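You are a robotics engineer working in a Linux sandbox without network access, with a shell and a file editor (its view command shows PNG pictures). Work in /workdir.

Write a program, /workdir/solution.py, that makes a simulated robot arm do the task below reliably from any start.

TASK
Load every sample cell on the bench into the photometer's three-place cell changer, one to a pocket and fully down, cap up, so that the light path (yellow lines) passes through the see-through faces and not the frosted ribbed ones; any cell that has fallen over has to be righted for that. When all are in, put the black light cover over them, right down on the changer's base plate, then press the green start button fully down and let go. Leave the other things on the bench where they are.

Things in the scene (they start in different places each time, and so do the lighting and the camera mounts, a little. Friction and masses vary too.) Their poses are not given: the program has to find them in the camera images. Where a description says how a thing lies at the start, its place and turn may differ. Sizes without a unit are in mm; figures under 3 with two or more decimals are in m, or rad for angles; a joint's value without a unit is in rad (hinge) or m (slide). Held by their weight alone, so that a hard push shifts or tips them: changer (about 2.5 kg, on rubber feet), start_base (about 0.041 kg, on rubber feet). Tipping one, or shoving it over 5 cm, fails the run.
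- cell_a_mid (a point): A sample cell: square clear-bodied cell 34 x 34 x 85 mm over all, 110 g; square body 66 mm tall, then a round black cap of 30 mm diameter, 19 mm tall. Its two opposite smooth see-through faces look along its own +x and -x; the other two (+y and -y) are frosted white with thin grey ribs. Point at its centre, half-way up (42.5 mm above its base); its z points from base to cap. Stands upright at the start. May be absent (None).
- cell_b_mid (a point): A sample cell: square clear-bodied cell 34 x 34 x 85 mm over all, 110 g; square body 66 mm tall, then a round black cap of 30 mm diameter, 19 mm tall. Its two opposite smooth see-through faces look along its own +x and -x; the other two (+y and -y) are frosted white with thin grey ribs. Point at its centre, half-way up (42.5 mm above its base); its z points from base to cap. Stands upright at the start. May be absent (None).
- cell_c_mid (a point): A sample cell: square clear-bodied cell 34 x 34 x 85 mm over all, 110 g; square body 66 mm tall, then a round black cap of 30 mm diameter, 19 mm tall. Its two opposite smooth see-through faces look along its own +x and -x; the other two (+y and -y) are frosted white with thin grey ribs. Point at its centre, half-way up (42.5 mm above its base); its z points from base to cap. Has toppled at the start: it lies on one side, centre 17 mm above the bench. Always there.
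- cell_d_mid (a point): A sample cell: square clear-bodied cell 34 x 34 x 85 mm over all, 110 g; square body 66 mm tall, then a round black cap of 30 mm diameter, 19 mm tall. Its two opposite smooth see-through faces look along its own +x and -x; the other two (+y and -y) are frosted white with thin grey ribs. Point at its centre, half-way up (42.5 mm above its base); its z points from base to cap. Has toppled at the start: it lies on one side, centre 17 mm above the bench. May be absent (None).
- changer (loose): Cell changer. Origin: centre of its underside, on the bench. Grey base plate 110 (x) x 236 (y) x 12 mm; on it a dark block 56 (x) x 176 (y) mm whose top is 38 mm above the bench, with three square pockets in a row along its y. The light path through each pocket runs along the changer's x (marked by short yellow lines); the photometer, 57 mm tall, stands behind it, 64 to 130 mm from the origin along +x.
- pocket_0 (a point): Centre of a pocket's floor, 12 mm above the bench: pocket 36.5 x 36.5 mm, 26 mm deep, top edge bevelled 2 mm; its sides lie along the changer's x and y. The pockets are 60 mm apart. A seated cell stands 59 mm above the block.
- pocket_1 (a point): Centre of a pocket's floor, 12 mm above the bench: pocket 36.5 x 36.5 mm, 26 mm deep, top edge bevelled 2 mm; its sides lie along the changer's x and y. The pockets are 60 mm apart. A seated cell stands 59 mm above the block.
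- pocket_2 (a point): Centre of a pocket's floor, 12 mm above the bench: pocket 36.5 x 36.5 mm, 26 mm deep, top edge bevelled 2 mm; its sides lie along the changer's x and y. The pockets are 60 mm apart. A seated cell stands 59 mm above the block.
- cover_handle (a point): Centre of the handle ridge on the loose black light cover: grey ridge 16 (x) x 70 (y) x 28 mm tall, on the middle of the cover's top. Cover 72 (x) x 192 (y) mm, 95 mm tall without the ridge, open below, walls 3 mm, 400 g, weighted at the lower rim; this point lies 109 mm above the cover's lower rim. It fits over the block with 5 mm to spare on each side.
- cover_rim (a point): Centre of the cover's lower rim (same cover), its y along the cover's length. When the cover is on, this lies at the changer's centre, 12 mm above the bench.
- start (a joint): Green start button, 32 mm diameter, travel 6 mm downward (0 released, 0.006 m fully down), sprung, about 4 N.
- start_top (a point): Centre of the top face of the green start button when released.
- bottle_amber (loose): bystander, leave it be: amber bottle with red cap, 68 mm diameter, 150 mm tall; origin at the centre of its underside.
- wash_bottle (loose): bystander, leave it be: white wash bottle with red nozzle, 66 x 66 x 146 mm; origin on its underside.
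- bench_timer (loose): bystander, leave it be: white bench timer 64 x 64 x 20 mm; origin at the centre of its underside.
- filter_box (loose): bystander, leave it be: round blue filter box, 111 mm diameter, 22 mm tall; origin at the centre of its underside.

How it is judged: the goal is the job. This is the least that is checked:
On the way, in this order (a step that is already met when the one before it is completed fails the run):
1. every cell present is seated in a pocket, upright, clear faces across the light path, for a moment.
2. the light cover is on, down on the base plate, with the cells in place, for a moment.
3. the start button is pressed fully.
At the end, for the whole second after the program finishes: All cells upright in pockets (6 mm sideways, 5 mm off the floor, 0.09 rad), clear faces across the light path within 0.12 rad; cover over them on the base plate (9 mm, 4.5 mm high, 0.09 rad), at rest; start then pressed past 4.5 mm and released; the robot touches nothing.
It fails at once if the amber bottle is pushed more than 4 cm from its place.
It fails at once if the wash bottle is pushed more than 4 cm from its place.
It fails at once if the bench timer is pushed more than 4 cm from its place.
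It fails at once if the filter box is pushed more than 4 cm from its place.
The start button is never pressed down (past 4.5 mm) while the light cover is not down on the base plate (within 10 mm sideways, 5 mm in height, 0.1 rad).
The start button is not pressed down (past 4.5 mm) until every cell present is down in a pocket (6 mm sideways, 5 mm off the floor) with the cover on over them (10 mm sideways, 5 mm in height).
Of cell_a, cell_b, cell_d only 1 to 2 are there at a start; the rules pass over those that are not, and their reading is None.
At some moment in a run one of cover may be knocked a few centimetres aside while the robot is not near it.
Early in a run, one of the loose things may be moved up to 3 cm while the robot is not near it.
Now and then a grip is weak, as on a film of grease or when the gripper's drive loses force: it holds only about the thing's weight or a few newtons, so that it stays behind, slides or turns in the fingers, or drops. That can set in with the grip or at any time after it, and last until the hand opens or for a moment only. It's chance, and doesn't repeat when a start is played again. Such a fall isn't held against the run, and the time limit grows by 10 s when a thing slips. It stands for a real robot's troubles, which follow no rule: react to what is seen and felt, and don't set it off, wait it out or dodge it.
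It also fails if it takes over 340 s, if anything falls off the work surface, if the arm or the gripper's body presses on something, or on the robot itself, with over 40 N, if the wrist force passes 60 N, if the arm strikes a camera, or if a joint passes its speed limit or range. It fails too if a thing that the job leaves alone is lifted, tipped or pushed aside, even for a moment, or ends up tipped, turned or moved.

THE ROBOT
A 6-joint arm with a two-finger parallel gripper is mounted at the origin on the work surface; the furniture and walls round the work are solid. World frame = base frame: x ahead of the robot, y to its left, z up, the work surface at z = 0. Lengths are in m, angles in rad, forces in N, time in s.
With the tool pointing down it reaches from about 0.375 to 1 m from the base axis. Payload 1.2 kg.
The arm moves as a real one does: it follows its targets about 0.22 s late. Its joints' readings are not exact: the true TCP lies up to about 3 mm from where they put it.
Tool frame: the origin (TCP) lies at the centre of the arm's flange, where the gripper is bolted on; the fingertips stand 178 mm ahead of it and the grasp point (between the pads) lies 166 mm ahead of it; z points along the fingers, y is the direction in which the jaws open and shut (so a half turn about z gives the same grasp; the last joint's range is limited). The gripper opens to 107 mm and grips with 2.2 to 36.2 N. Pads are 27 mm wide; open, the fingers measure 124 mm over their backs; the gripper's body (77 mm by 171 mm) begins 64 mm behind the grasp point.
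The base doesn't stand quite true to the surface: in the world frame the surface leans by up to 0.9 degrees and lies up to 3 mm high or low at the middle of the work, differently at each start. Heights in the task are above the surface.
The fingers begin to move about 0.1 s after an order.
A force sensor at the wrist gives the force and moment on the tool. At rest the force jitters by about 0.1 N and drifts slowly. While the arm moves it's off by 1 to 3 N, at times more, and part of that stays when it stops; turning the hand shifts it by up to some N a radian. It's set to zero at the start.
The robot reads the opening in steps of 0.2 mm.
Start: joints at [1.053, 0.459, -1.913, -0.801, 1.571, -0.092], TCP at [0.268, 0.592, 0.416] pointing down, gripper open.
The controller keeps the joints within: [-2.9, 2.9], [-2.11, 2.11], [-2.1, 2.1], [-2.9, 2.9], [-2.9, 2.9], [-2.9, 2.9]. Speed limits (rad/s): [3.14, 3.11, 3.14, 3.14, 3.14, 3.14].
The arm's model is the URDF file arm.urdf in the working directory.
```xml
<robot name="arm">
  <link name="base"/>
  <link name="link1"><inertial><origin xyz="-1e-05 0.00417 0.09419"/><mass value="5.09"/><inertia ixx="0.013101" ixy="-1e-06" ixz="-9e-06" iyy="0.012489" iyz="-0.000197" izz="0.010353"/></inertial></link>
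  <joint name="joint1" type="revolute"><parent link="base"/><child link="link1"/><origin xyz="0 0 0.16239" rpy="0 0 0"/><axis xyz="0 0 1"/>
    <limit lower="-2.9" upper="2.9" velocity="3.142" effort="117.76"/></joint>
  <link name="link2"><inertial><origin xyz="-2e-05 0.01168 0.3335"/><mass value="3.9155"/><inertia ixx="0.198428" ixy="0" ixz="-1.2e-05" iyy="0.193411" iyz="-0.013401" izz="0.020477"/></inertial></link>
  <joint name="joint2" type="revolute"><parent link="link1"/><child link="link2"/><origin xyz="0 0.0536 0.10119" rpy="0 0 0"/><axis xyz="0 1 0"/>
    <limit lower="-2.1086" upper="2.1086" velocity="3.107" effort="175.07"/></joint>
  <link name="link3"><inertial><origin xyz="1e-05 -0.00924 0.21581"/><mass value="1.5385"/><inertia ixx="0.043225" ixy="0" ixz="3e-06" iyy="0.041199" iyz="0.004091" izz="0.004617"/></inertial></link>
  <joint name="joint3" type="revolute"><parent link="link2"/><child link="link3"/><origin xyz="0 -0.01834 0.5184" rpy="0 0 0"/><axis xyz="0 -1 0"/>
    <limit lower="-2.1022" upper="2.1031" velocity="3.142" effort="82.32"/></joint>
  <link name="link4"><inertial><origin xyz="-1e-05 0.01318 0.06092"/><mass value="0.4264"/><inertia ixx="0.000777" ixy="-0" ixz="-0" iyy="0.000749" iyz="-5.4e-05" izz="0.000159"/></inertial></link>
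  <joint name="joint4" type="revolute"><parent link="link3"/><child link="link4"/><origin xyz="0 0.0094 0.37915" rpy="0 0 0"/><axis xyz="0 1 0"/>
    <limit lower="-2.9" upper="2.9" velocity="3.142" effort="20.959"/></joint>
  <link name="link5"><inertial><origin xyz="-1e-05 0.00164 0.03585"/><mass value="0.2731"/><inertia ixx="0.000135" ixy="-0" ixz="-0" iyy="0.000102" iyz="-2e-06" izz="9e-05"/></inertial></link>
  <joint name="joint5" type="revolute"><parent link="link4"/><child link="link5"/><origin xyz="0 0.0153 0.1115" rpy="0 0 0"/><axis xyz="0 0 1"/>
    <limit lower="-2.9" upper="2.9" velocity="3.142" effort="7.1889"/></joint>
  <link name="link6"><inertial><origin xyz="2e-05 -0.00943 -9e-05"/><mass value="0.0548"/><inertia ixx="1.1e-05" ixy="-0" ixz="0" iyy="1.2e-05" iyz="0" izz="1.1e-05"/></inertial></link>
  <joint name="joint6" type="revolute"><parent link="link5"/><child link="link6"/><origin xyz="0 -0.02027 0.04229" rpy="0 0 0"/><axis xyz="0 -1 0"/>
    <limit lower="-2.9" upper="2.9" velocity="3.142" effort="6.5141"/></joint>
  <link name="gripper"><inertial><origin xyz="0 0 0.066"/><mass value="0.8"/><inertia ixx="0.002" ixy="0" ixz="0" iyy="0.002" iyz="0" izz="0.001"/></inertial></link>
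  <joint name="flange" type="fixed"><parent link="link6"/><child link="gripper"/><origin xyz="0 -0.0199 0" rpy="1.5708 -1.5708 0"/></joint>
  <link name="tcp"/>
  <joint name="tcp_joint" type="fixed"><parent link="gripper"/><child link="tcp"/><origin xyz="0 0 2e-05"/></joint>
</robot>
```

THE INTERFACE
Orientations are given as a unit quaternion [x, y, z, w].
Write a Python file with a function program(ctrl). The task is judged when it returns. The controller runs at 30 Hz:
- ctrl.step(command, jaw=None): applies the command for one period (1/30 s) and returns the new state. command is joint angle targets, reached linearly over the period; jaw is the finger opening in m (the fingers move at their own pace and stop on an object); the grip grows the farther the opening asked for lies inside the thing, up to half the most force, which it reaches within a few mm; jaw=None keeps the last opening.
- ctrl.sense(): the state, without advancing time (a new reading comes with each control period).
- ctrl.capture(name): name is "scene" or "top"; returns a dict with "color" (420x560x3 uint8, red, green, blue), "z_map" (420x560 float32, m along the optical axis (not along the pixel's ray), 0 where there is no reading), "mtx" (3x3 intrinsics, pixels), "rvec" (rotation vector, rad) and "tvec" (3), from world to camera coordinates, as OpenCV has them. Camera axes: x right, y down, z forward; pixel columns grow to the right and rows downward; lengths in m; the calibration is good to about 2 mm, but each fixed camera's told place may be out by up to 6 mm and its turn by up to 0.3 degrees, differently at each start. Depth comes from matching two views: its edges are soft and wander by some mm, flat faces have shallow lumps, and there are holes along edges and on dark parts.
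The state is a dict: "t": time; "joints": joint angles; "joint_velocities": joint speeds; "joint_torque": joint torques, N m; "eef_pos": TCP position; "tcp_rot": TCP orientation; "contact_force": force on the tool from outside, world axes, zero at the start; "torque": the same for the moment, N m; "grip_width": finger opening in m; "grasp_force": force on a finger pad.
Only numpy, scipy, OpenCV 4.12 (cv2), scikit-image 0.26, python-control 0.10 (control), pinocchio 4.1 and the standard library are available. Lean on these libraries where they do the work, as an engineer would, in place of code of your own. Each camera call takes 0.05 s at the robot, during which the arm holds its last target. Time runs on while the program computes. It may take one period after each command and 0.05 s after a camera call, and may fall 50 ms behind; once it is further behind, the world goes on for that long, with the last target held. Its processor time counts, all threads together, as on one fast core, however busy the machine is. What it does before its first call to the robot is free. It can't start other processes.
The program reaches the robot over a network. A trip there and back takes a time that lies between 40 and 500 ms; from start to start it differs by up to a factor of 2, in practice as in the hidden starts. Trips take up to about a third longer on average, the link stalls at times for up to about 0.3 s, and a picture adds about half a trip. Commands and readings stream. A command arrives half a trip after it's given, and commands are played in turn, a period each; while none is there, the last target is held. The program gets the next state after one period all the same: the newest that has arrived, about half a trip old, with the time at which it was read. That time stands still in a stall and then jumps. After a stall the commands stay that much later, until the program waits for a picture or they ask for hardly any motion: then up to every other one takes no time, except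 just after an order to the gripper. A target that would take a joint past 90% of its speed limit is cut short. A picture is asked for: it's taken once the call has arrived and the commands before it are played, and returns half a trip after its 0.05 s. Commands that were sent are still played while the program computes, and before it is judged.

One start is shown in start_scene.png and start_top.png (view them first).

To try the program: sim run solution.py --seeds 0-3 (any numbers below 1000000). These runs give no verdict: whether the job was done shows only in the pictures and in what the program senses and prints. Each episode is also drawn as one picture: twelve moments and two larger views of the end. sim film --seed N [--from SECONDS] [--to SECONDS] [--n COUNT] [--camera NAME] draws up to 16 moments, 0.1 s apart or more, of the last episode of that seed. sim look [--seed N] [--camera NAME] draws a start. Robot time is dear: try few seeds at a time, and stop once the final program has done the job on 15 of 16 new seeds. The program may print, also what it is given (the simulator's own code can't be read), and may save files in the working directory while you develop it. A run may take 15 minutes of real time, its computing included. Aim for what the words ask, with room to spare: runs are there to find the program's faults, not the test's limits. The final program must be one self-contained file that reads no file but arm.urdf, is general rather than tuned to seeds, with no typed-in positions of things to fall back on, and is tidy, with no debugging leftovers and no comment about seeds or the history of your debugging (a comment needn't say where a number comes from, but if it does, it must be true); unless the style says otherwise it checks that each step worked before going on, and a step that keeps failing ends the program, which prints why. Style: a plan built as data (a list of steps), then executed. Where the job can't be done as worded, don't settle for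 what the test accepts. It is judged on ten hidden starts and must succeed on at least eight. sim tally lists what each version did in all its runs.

```bash
cd /workdir; ls -la; sim --help; nproc; python3 --version
```

View /workdir/start_scene.png

View /workdir/start_top.png

```text
total 688
drwxr-xr-x  3 agent agent   4096 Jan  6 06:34 .
drwxr-xr-x 23 root  root    4096 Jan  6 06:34 ..
-rw-r--r--  1 agent agent   3036 Jan  1  1970 arm.urdf
drwxr-xr-x  2 agent agent   4096 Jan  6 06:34 pics
-rw-r--r--  1 agent agent 328395 Jan  1  1970 start_scene.png
-rw-r--r--  1 agent agent 355200 Jan  1  1970 start_top.png
usage: sim [-h] {run,look,film,tally} ...

positional arguments:
  {run,look,film,tally}

options:
  -h, --help            show this help message and exit
4
Python 3.13.15
```

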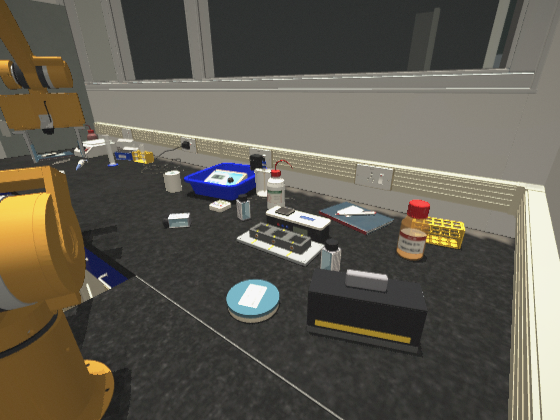

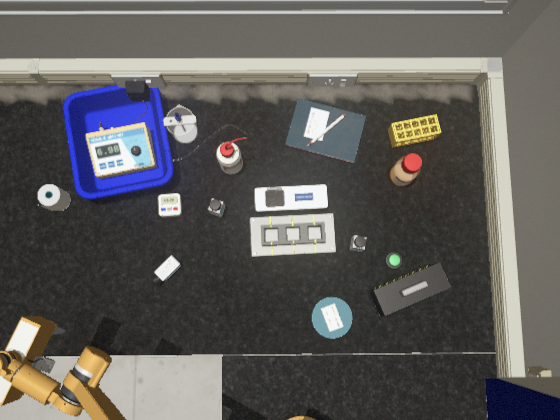

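```bash
cd /workdir; for c in run look film tally; do sim $c --help; done; ls pics; cat arm.urdf | head -5; sim tally; python3 -c "import matplotlib; print(matplotlib.__version__)"; pip list 2>/dev/null
```

```bash
cd /workdir; time sim look --seed 1; sim look --seed 1 --camera top; ls pics
```

```text
usage: sim run [-h] [--seeds SEEDS] [--film] program

positional arguments:
  program

options:
  -h, --help     show this help message and exit
  --seeds SEEDS
  --film
usage: sim look [-h] [--seed SEED] [--camera CAMERA]

options:
  -h, --help       show this help message and exit
  --seed SEED
  --camera CAMERA
usage: sim film [-h] [--seed SEED] [--from START] [--to STOP] [--n N]
                [--camera CAMERA]

options:
  -h, --help       show this help message and exit
  --seed SEED
  --from START
  --to STOP
  --n N
  --camera CAMERA
usage: sim tally [-h] [program]

positional arguments:
  program

options:
  -h, --help  show this help message and exit
<robot name="arm">
  <link name="base"/>
  <link name="link1"><inertial><origin xyz="-1e-05 0.00417 0.09419"/><mass value="5.09"/><inertia ixx="0.013101" ixy="-1e-06" ixz="-9e-06" iyy="0.012489" iyz="-0.000197" izz="0.010353"/></inertial></link>
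  <joint name="joint1" type="revolute"><parent link="base"/><child link="link1"/><origin xyz="0 0 0.16239" rpy="0 0 0"/><axis xyz="0 0 1"/>
    <limit lower="-2.9" upper="2.9" velocity="3.142" effort="117.76"/></joint>
no runs yet
3.11.2
```

```text
picture: /workdir/pics/look_1.png
picture: /workdir/pics/look_2.png
look_1.png
look_2.png

real	0m4.195s
user	0m0.027s
sys	0m0.004s
```

View /workdir/pics/look_1.png

View /workdir/pics/look_2.png

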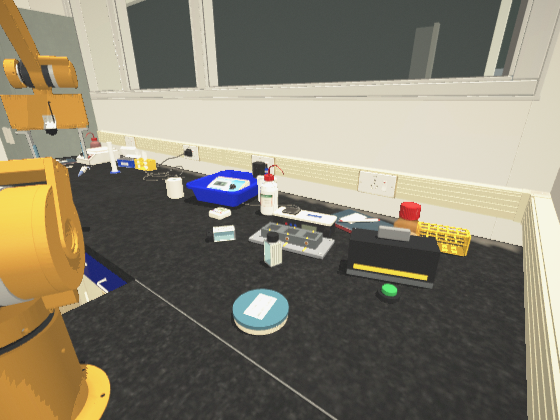

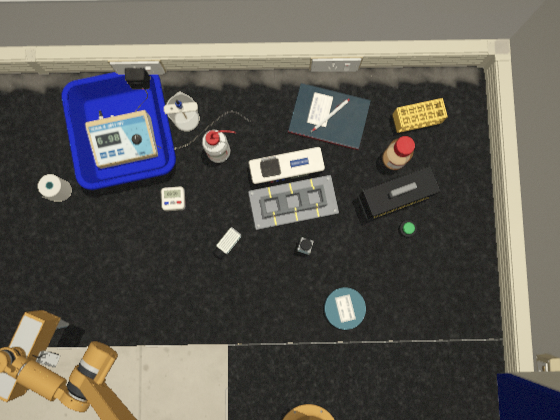

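```bash
cd /workdir; mkdir -p data dev; cat > dev/grab.py <<'E'
import pickle, time, os, numpy as np
def program(ctrl):
    s=ctrl.sense(); print(s)
    out={'s':s,'top':[],'scene':[]}
    for i in range(4):
        for c in('top','scene'):
            out[c].append(ctrl.capture(c)); print(c,ctrl.sense()['t'])
    n=len(os.listdir('/workdir/data'))
    pickle.dump(out,open('/workdir/data/g_%d_%d.pkl'%(time.time()*1000,os.getpid()),'wb'))
E
time sim run dev/grab.py --seeds 0-0; ls data
```

```text
seed 0: ran (2.78 s)
  peaks (forces smoothed over 0.04 s; joint_speed as a share of its limit): {'wrist_N': 0.02, 'joint_speed': 0.0}
  printed:
    {'t': 0.0, 'joints': array([ 1.05259493,  0.45912141, -1.91327239, -0.80003905,  1.5708086 ,
           -0.09241469]), 'joint_velocities': array([ 0.00045977, -0.00046674, -0.00115169, -0.00018102, -0.00079036,
           -0.00031466]), 'joint_torque': array([-5.82775449e-02, -2.09176078e+01,  8.19133543e+00, -1.95748176e+00,
           -1.10605567e-02,  4.57020707e-03]), 'eef_pos': array([0.26847342, 0.591915  , 0.41545882]), 'tcp_rot': array([ 8.40546406e-01,  5.41738988e-01, -6.93962540e-04,  3.54442609e-04]), 'contact_force': array([0., 0., 0.]), 'torque': array([-3.01709311e-05, -4.24514640e-04,  2.56793321e-04]), 'grasp_force': 0.0, 'grip_width': 0.106738}
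    top 0.1417
    scene 0.3333
    top 0.5167
    scene 0.7
    top 0.8833
    scene 1.0667
    top 1.25
    scene 1.4333
1 run
g_1799217289033_983.pkl

real	0m7.861s
user	0m0.024s
sys	0m0.008s
```

```bash
cd /workdir; mv data/g_* data/s0.pkl; for s in 1 2 3 4 5 6 7 8 9 10 11; do sim run dev/grab.py --seeds $s-$s | grep -E "^seed|top 1\.|top 0\.[0-3]" | head -3 | tr '\n' ' '; echo; mv data/g_* data/s$s.pkl; done; ls data pics
cat > dev/v1.py <<'E'
import pickle,numpy as np,cv2
for cam in('top','scene'):
  ims=[]
  for s in range(12):
    d=pickle.load(open(f'data/s{s}.pkl','rb'))[cam][0]
    R=cv2.Rodrigues(np.array(d['rvec']))[0]
    if s<4: print(cam,d['mtx'].ravel(),-R.T@d['tvec'],R[2])
    ims.append(d['color'][...,::-1])
  cv2.imwrite(f'pics/all_{cam}.png',np.vstack([np.hstack(ims[i*3:i*3+3]) for i in range(4)]))
E
python3 dev/v1.py
```

```text
seed 1: ran (2.74 s)     top 0.1417     top 1.225 
seed 2: ran (2.68 s)     top 0.1333     top 1.1667 
seed 3: ran (2.33 s)     top 0.1     top 0.3667 
seed 4: ran (2.33 s)     top 0.1     top 0.3583 
seed 5: ran (2.79 s)     top 0.1417     top 1.2667 
seed 6: ran (2.68 s)     top 0.1333     top 1.1667 
seed 7: ran (2.68 s)     top 0.1333     top 1.1583 
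seed 8: ran (2.73 s)     top 0.1417     top 1.2083 
seed 9: ran (2.53 s)     top 0.1167     top 1.0417 
seed 10: ran (2.42 s)     top 0.1167 
seed 11: ran (2.34 s)     top 0.1083     top 0.3667 
data:
s0.pkl
s1.pkl
s10.pkl
s11.pkl
s2.pkl
s3.pkl
s4.pkl
s5.pkl
s6.pkl
s7.pkl
s8.pkl
s9.pkl

pics:
look_1.png
look_2.png
top [561.50500785   0.         284.38790515   0.         561.50500785
 215.02500575   0.           0.           1.        ] [0.38600978 0.06624491 1.55583172] [ 0.14909745  0.00667898 -0.98879995]
top [561.50500785   0.         284.38790515   0.         561.50500785
 215.02500575   0.           0.           1.        ] [0.40462992 0.06981629 1.55088229] [ 0.11533797 -0.00633685 -0.99330609]
top [561.50500785   0.         284.38790515   0.         561.50500785
 215.02500575   0.           0.           1.        ] [0.36749146 0.04460839 1.57611175] [ 0.14866394  0.01293249 -0.98880321]
top [561.50500785   0.         284.38790515   0.         561.50500785
 215.02500575   0.           0.           1.        ] [0.36353068 0.05381392 1.5666359 ] [ 0.14884074  0.00621342 -0.98884166]
scene [288.85719848   0.         276.55061388   0.         288.85719848
 213.27621141   0.           0.           1.        ] [-0.0276718  -0.43979042  0.39591339] [ 0.72932647  0.57980553 -0.36319201]
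scene [288.85719848   0.         276.55061388   0.         288.85719848
 213.27621141   0.           0.           1.        ] [-0.0065882  -0.41775232  0.40768852] [ 0.7282313   0.57173643 -0.37788441]
scene [288.85719848   0.         276.55061388   0.         288.85719848
 213.27621141   0.           0.           1.        ] [-0.03350115 -0.4409507   0.39837149] [ 0.73153571  0.57273785 -0.36990115]
scene [288.85719848   0.         276.55061388   0.         288.85719848
 213.27621141   0.           0.           1.        ] [-0.0288774  -0.42683024  0.39635938] [ 0.72519786  0.59037302 -0.35432719]
```

View /workdir/pics/all_top.png

View /workdir/pics/all_scene.png

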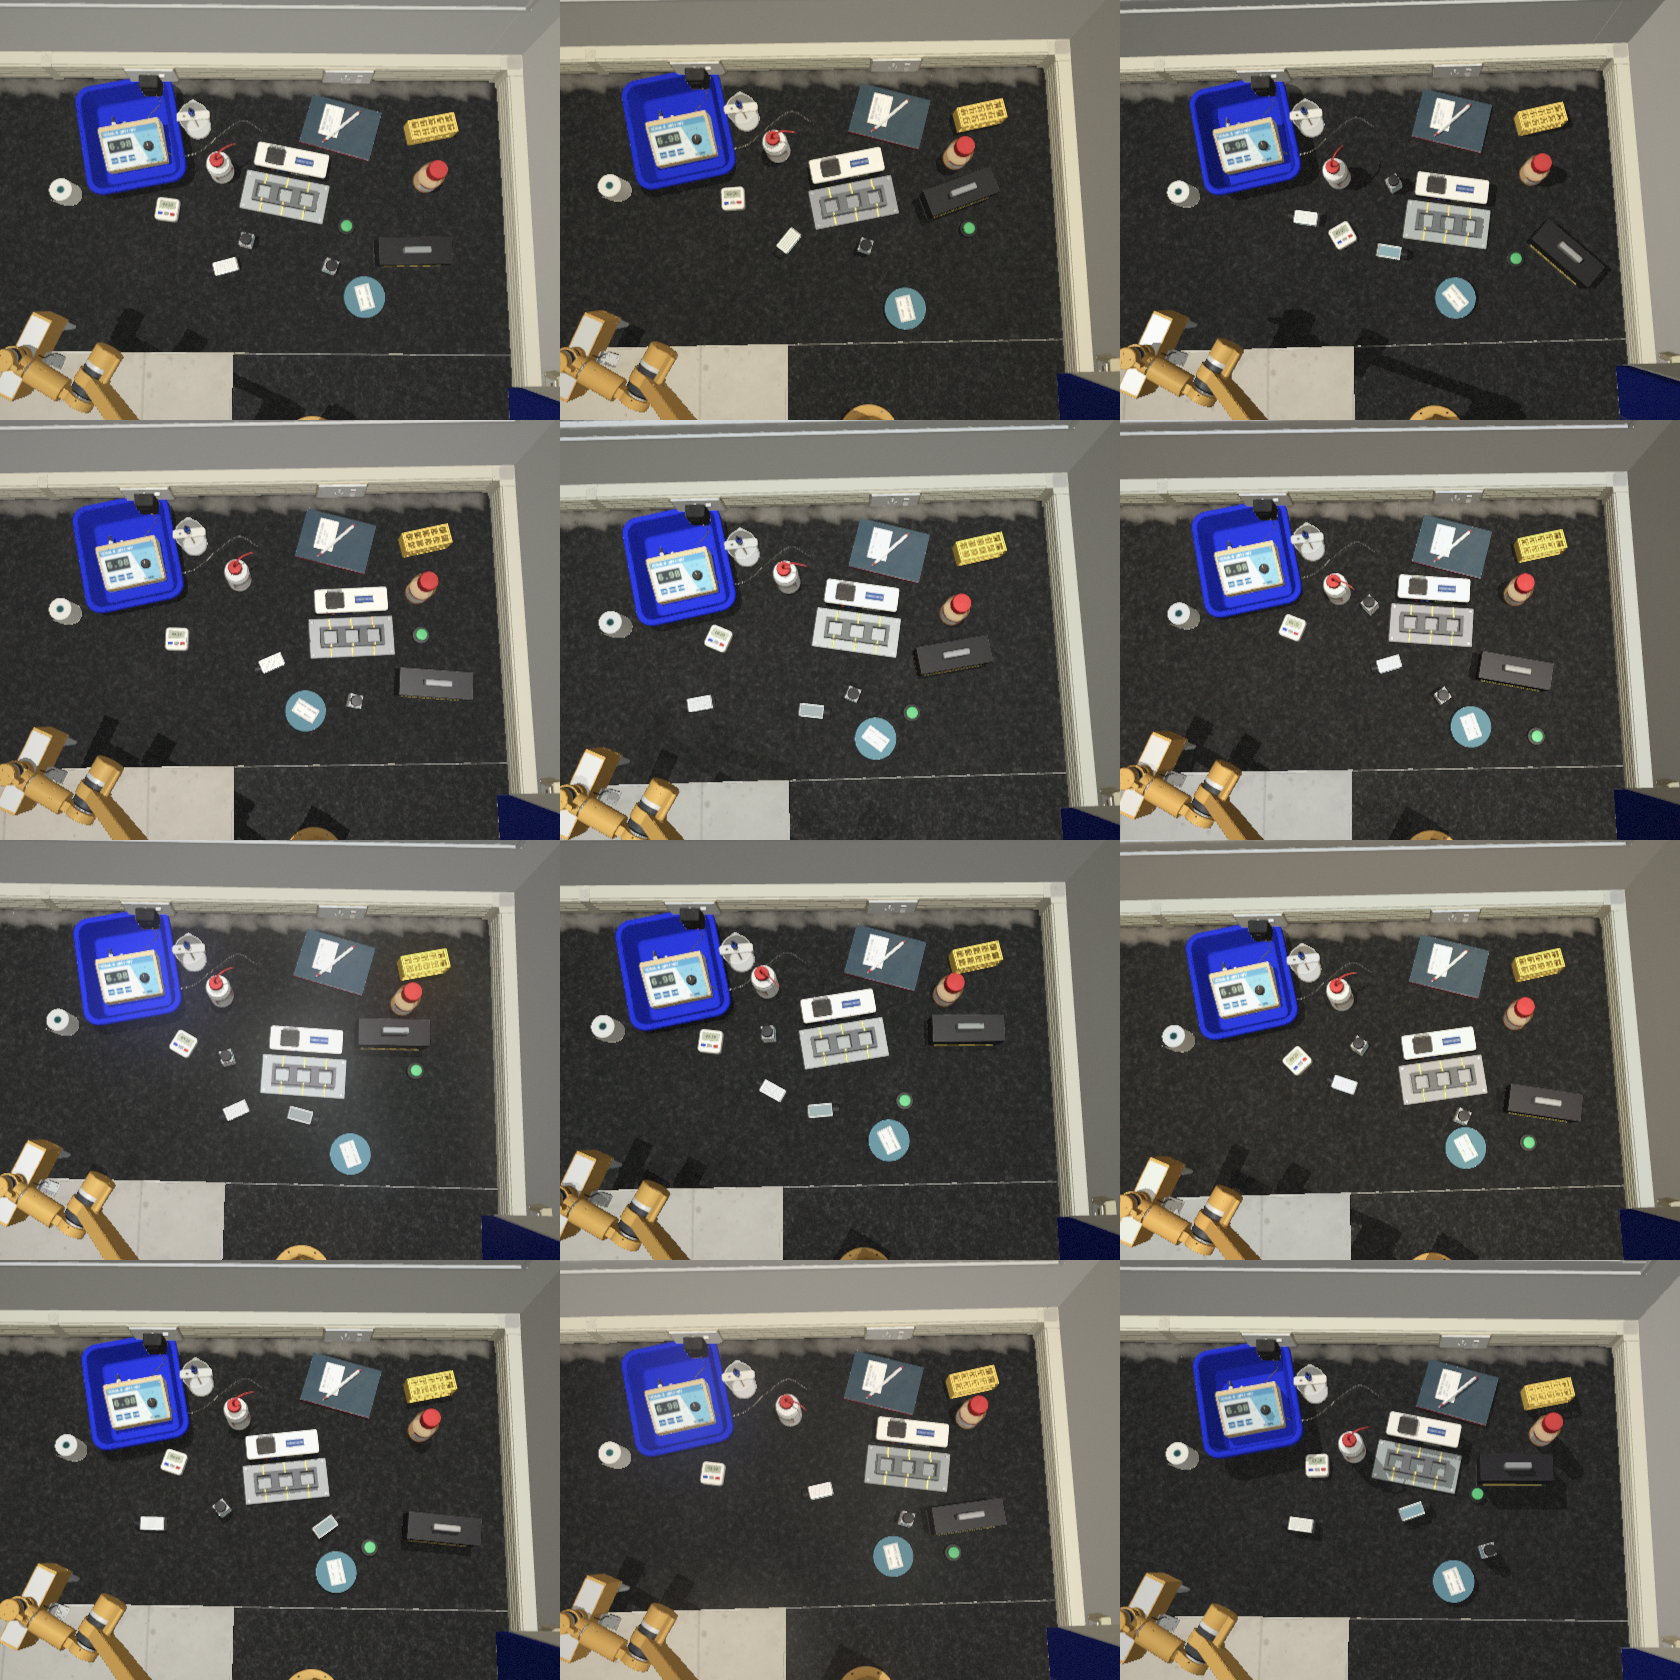

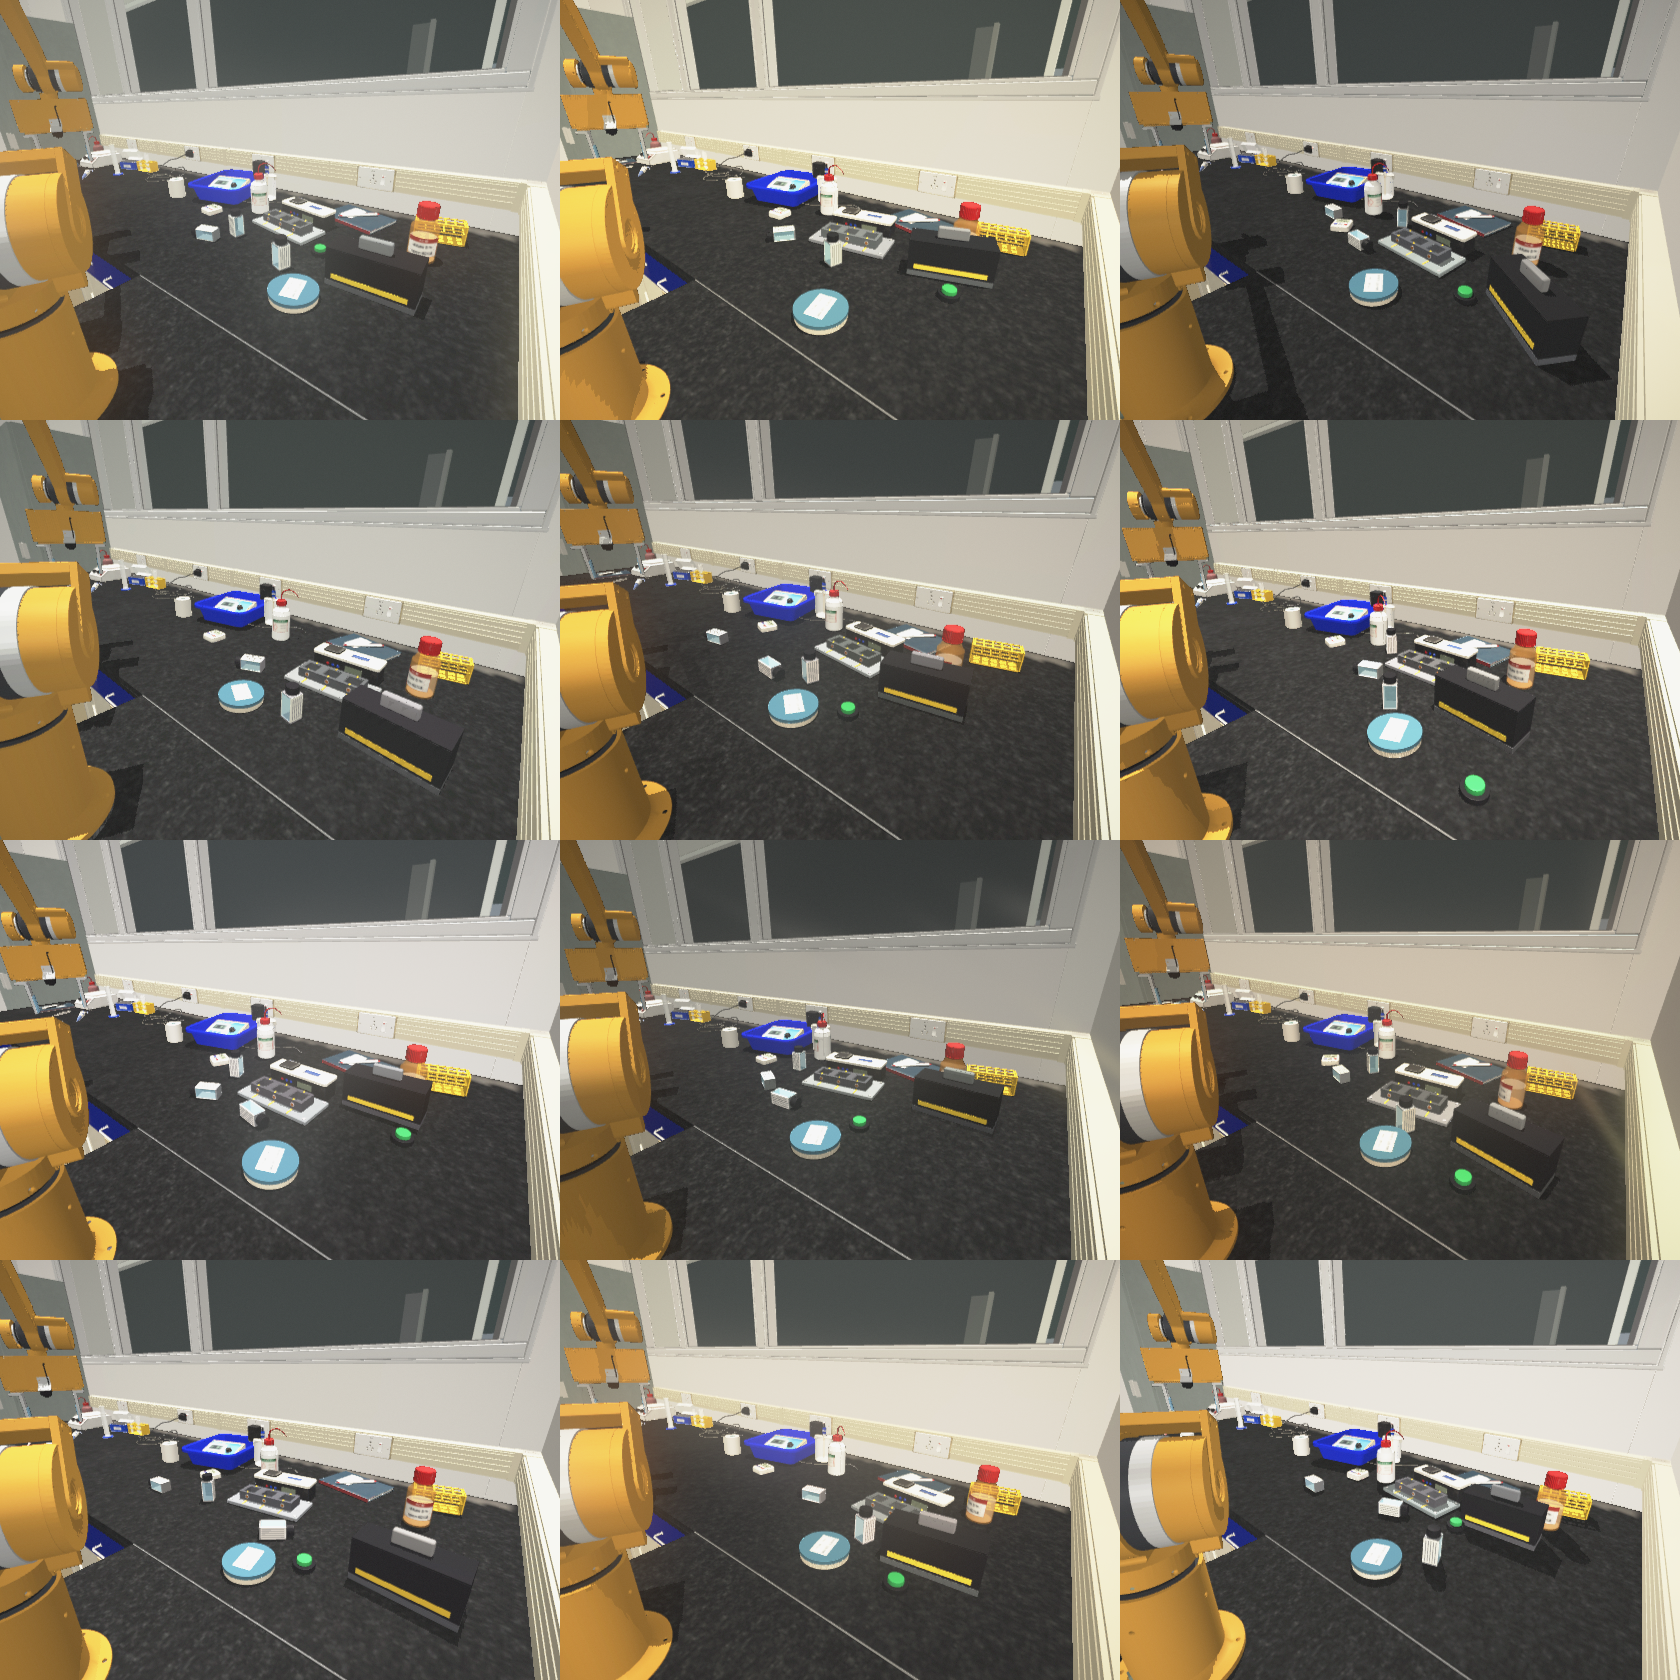

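```bash
cd /workdir; cat > dev/v2.py <<'E'
import pickle,numpy as np,cv2,sys
import matplotlib; matplotlib.use('Agg'); import matplotlib.pyplot as plt
def cloud(d):
    R=cv2.Rodrigues(np.array(d['rvec']))[0];K=d['mtx'];z=d['z_map']
    v,u=np.indices(z.shape)
    P=np.stack([(u-K[0,2])/K[0,0]*z,(v-K[1,2])/K[1,1]*z,z],-1)
    W=(P-d['tvec'])@R; W[z==0]=np.nan; return W
s=int(sys.argv[1])
D=pickle.load(open(f'data/s{s}.pkl','rb'))
fig,ax=plt.subplots(3,2,figsize=(20,18))
for j,(cam,sl) in enumerate((('top',np.s_[130:330,160:500]),('scene',np.s_[170:340,180:470]))):
    d=D[cam][0]
    ax[0,j].imshow(d['color'][sl])
    ax[1,j].imshow(cloud(d)[sl][...,2],vmin=-.015,vmax=.1,cmap='turbo')
    Z=np.array([cloud(x)[sl][...,2] for x in D[cam]])
    ax[2,j].imshow(np.nanmean(Z,0),vmin=-.015,vmax=.04,cmap='turbo')
    print(np.nanmedian(np.nanstd(Z,0)),np.std([x['color'].astype(float) for x in D[cam]],0).mean())
plt.tight_layout();plt.savefig('pics/d.png',dpi=90)
E
python3 dev/v2.py 2 2>/dev/null
```

View /workdir/pics/d.png

```text
0.0030394580578607558 1.382569586465101
0.0006675966874563219 0.7374252096655813
```

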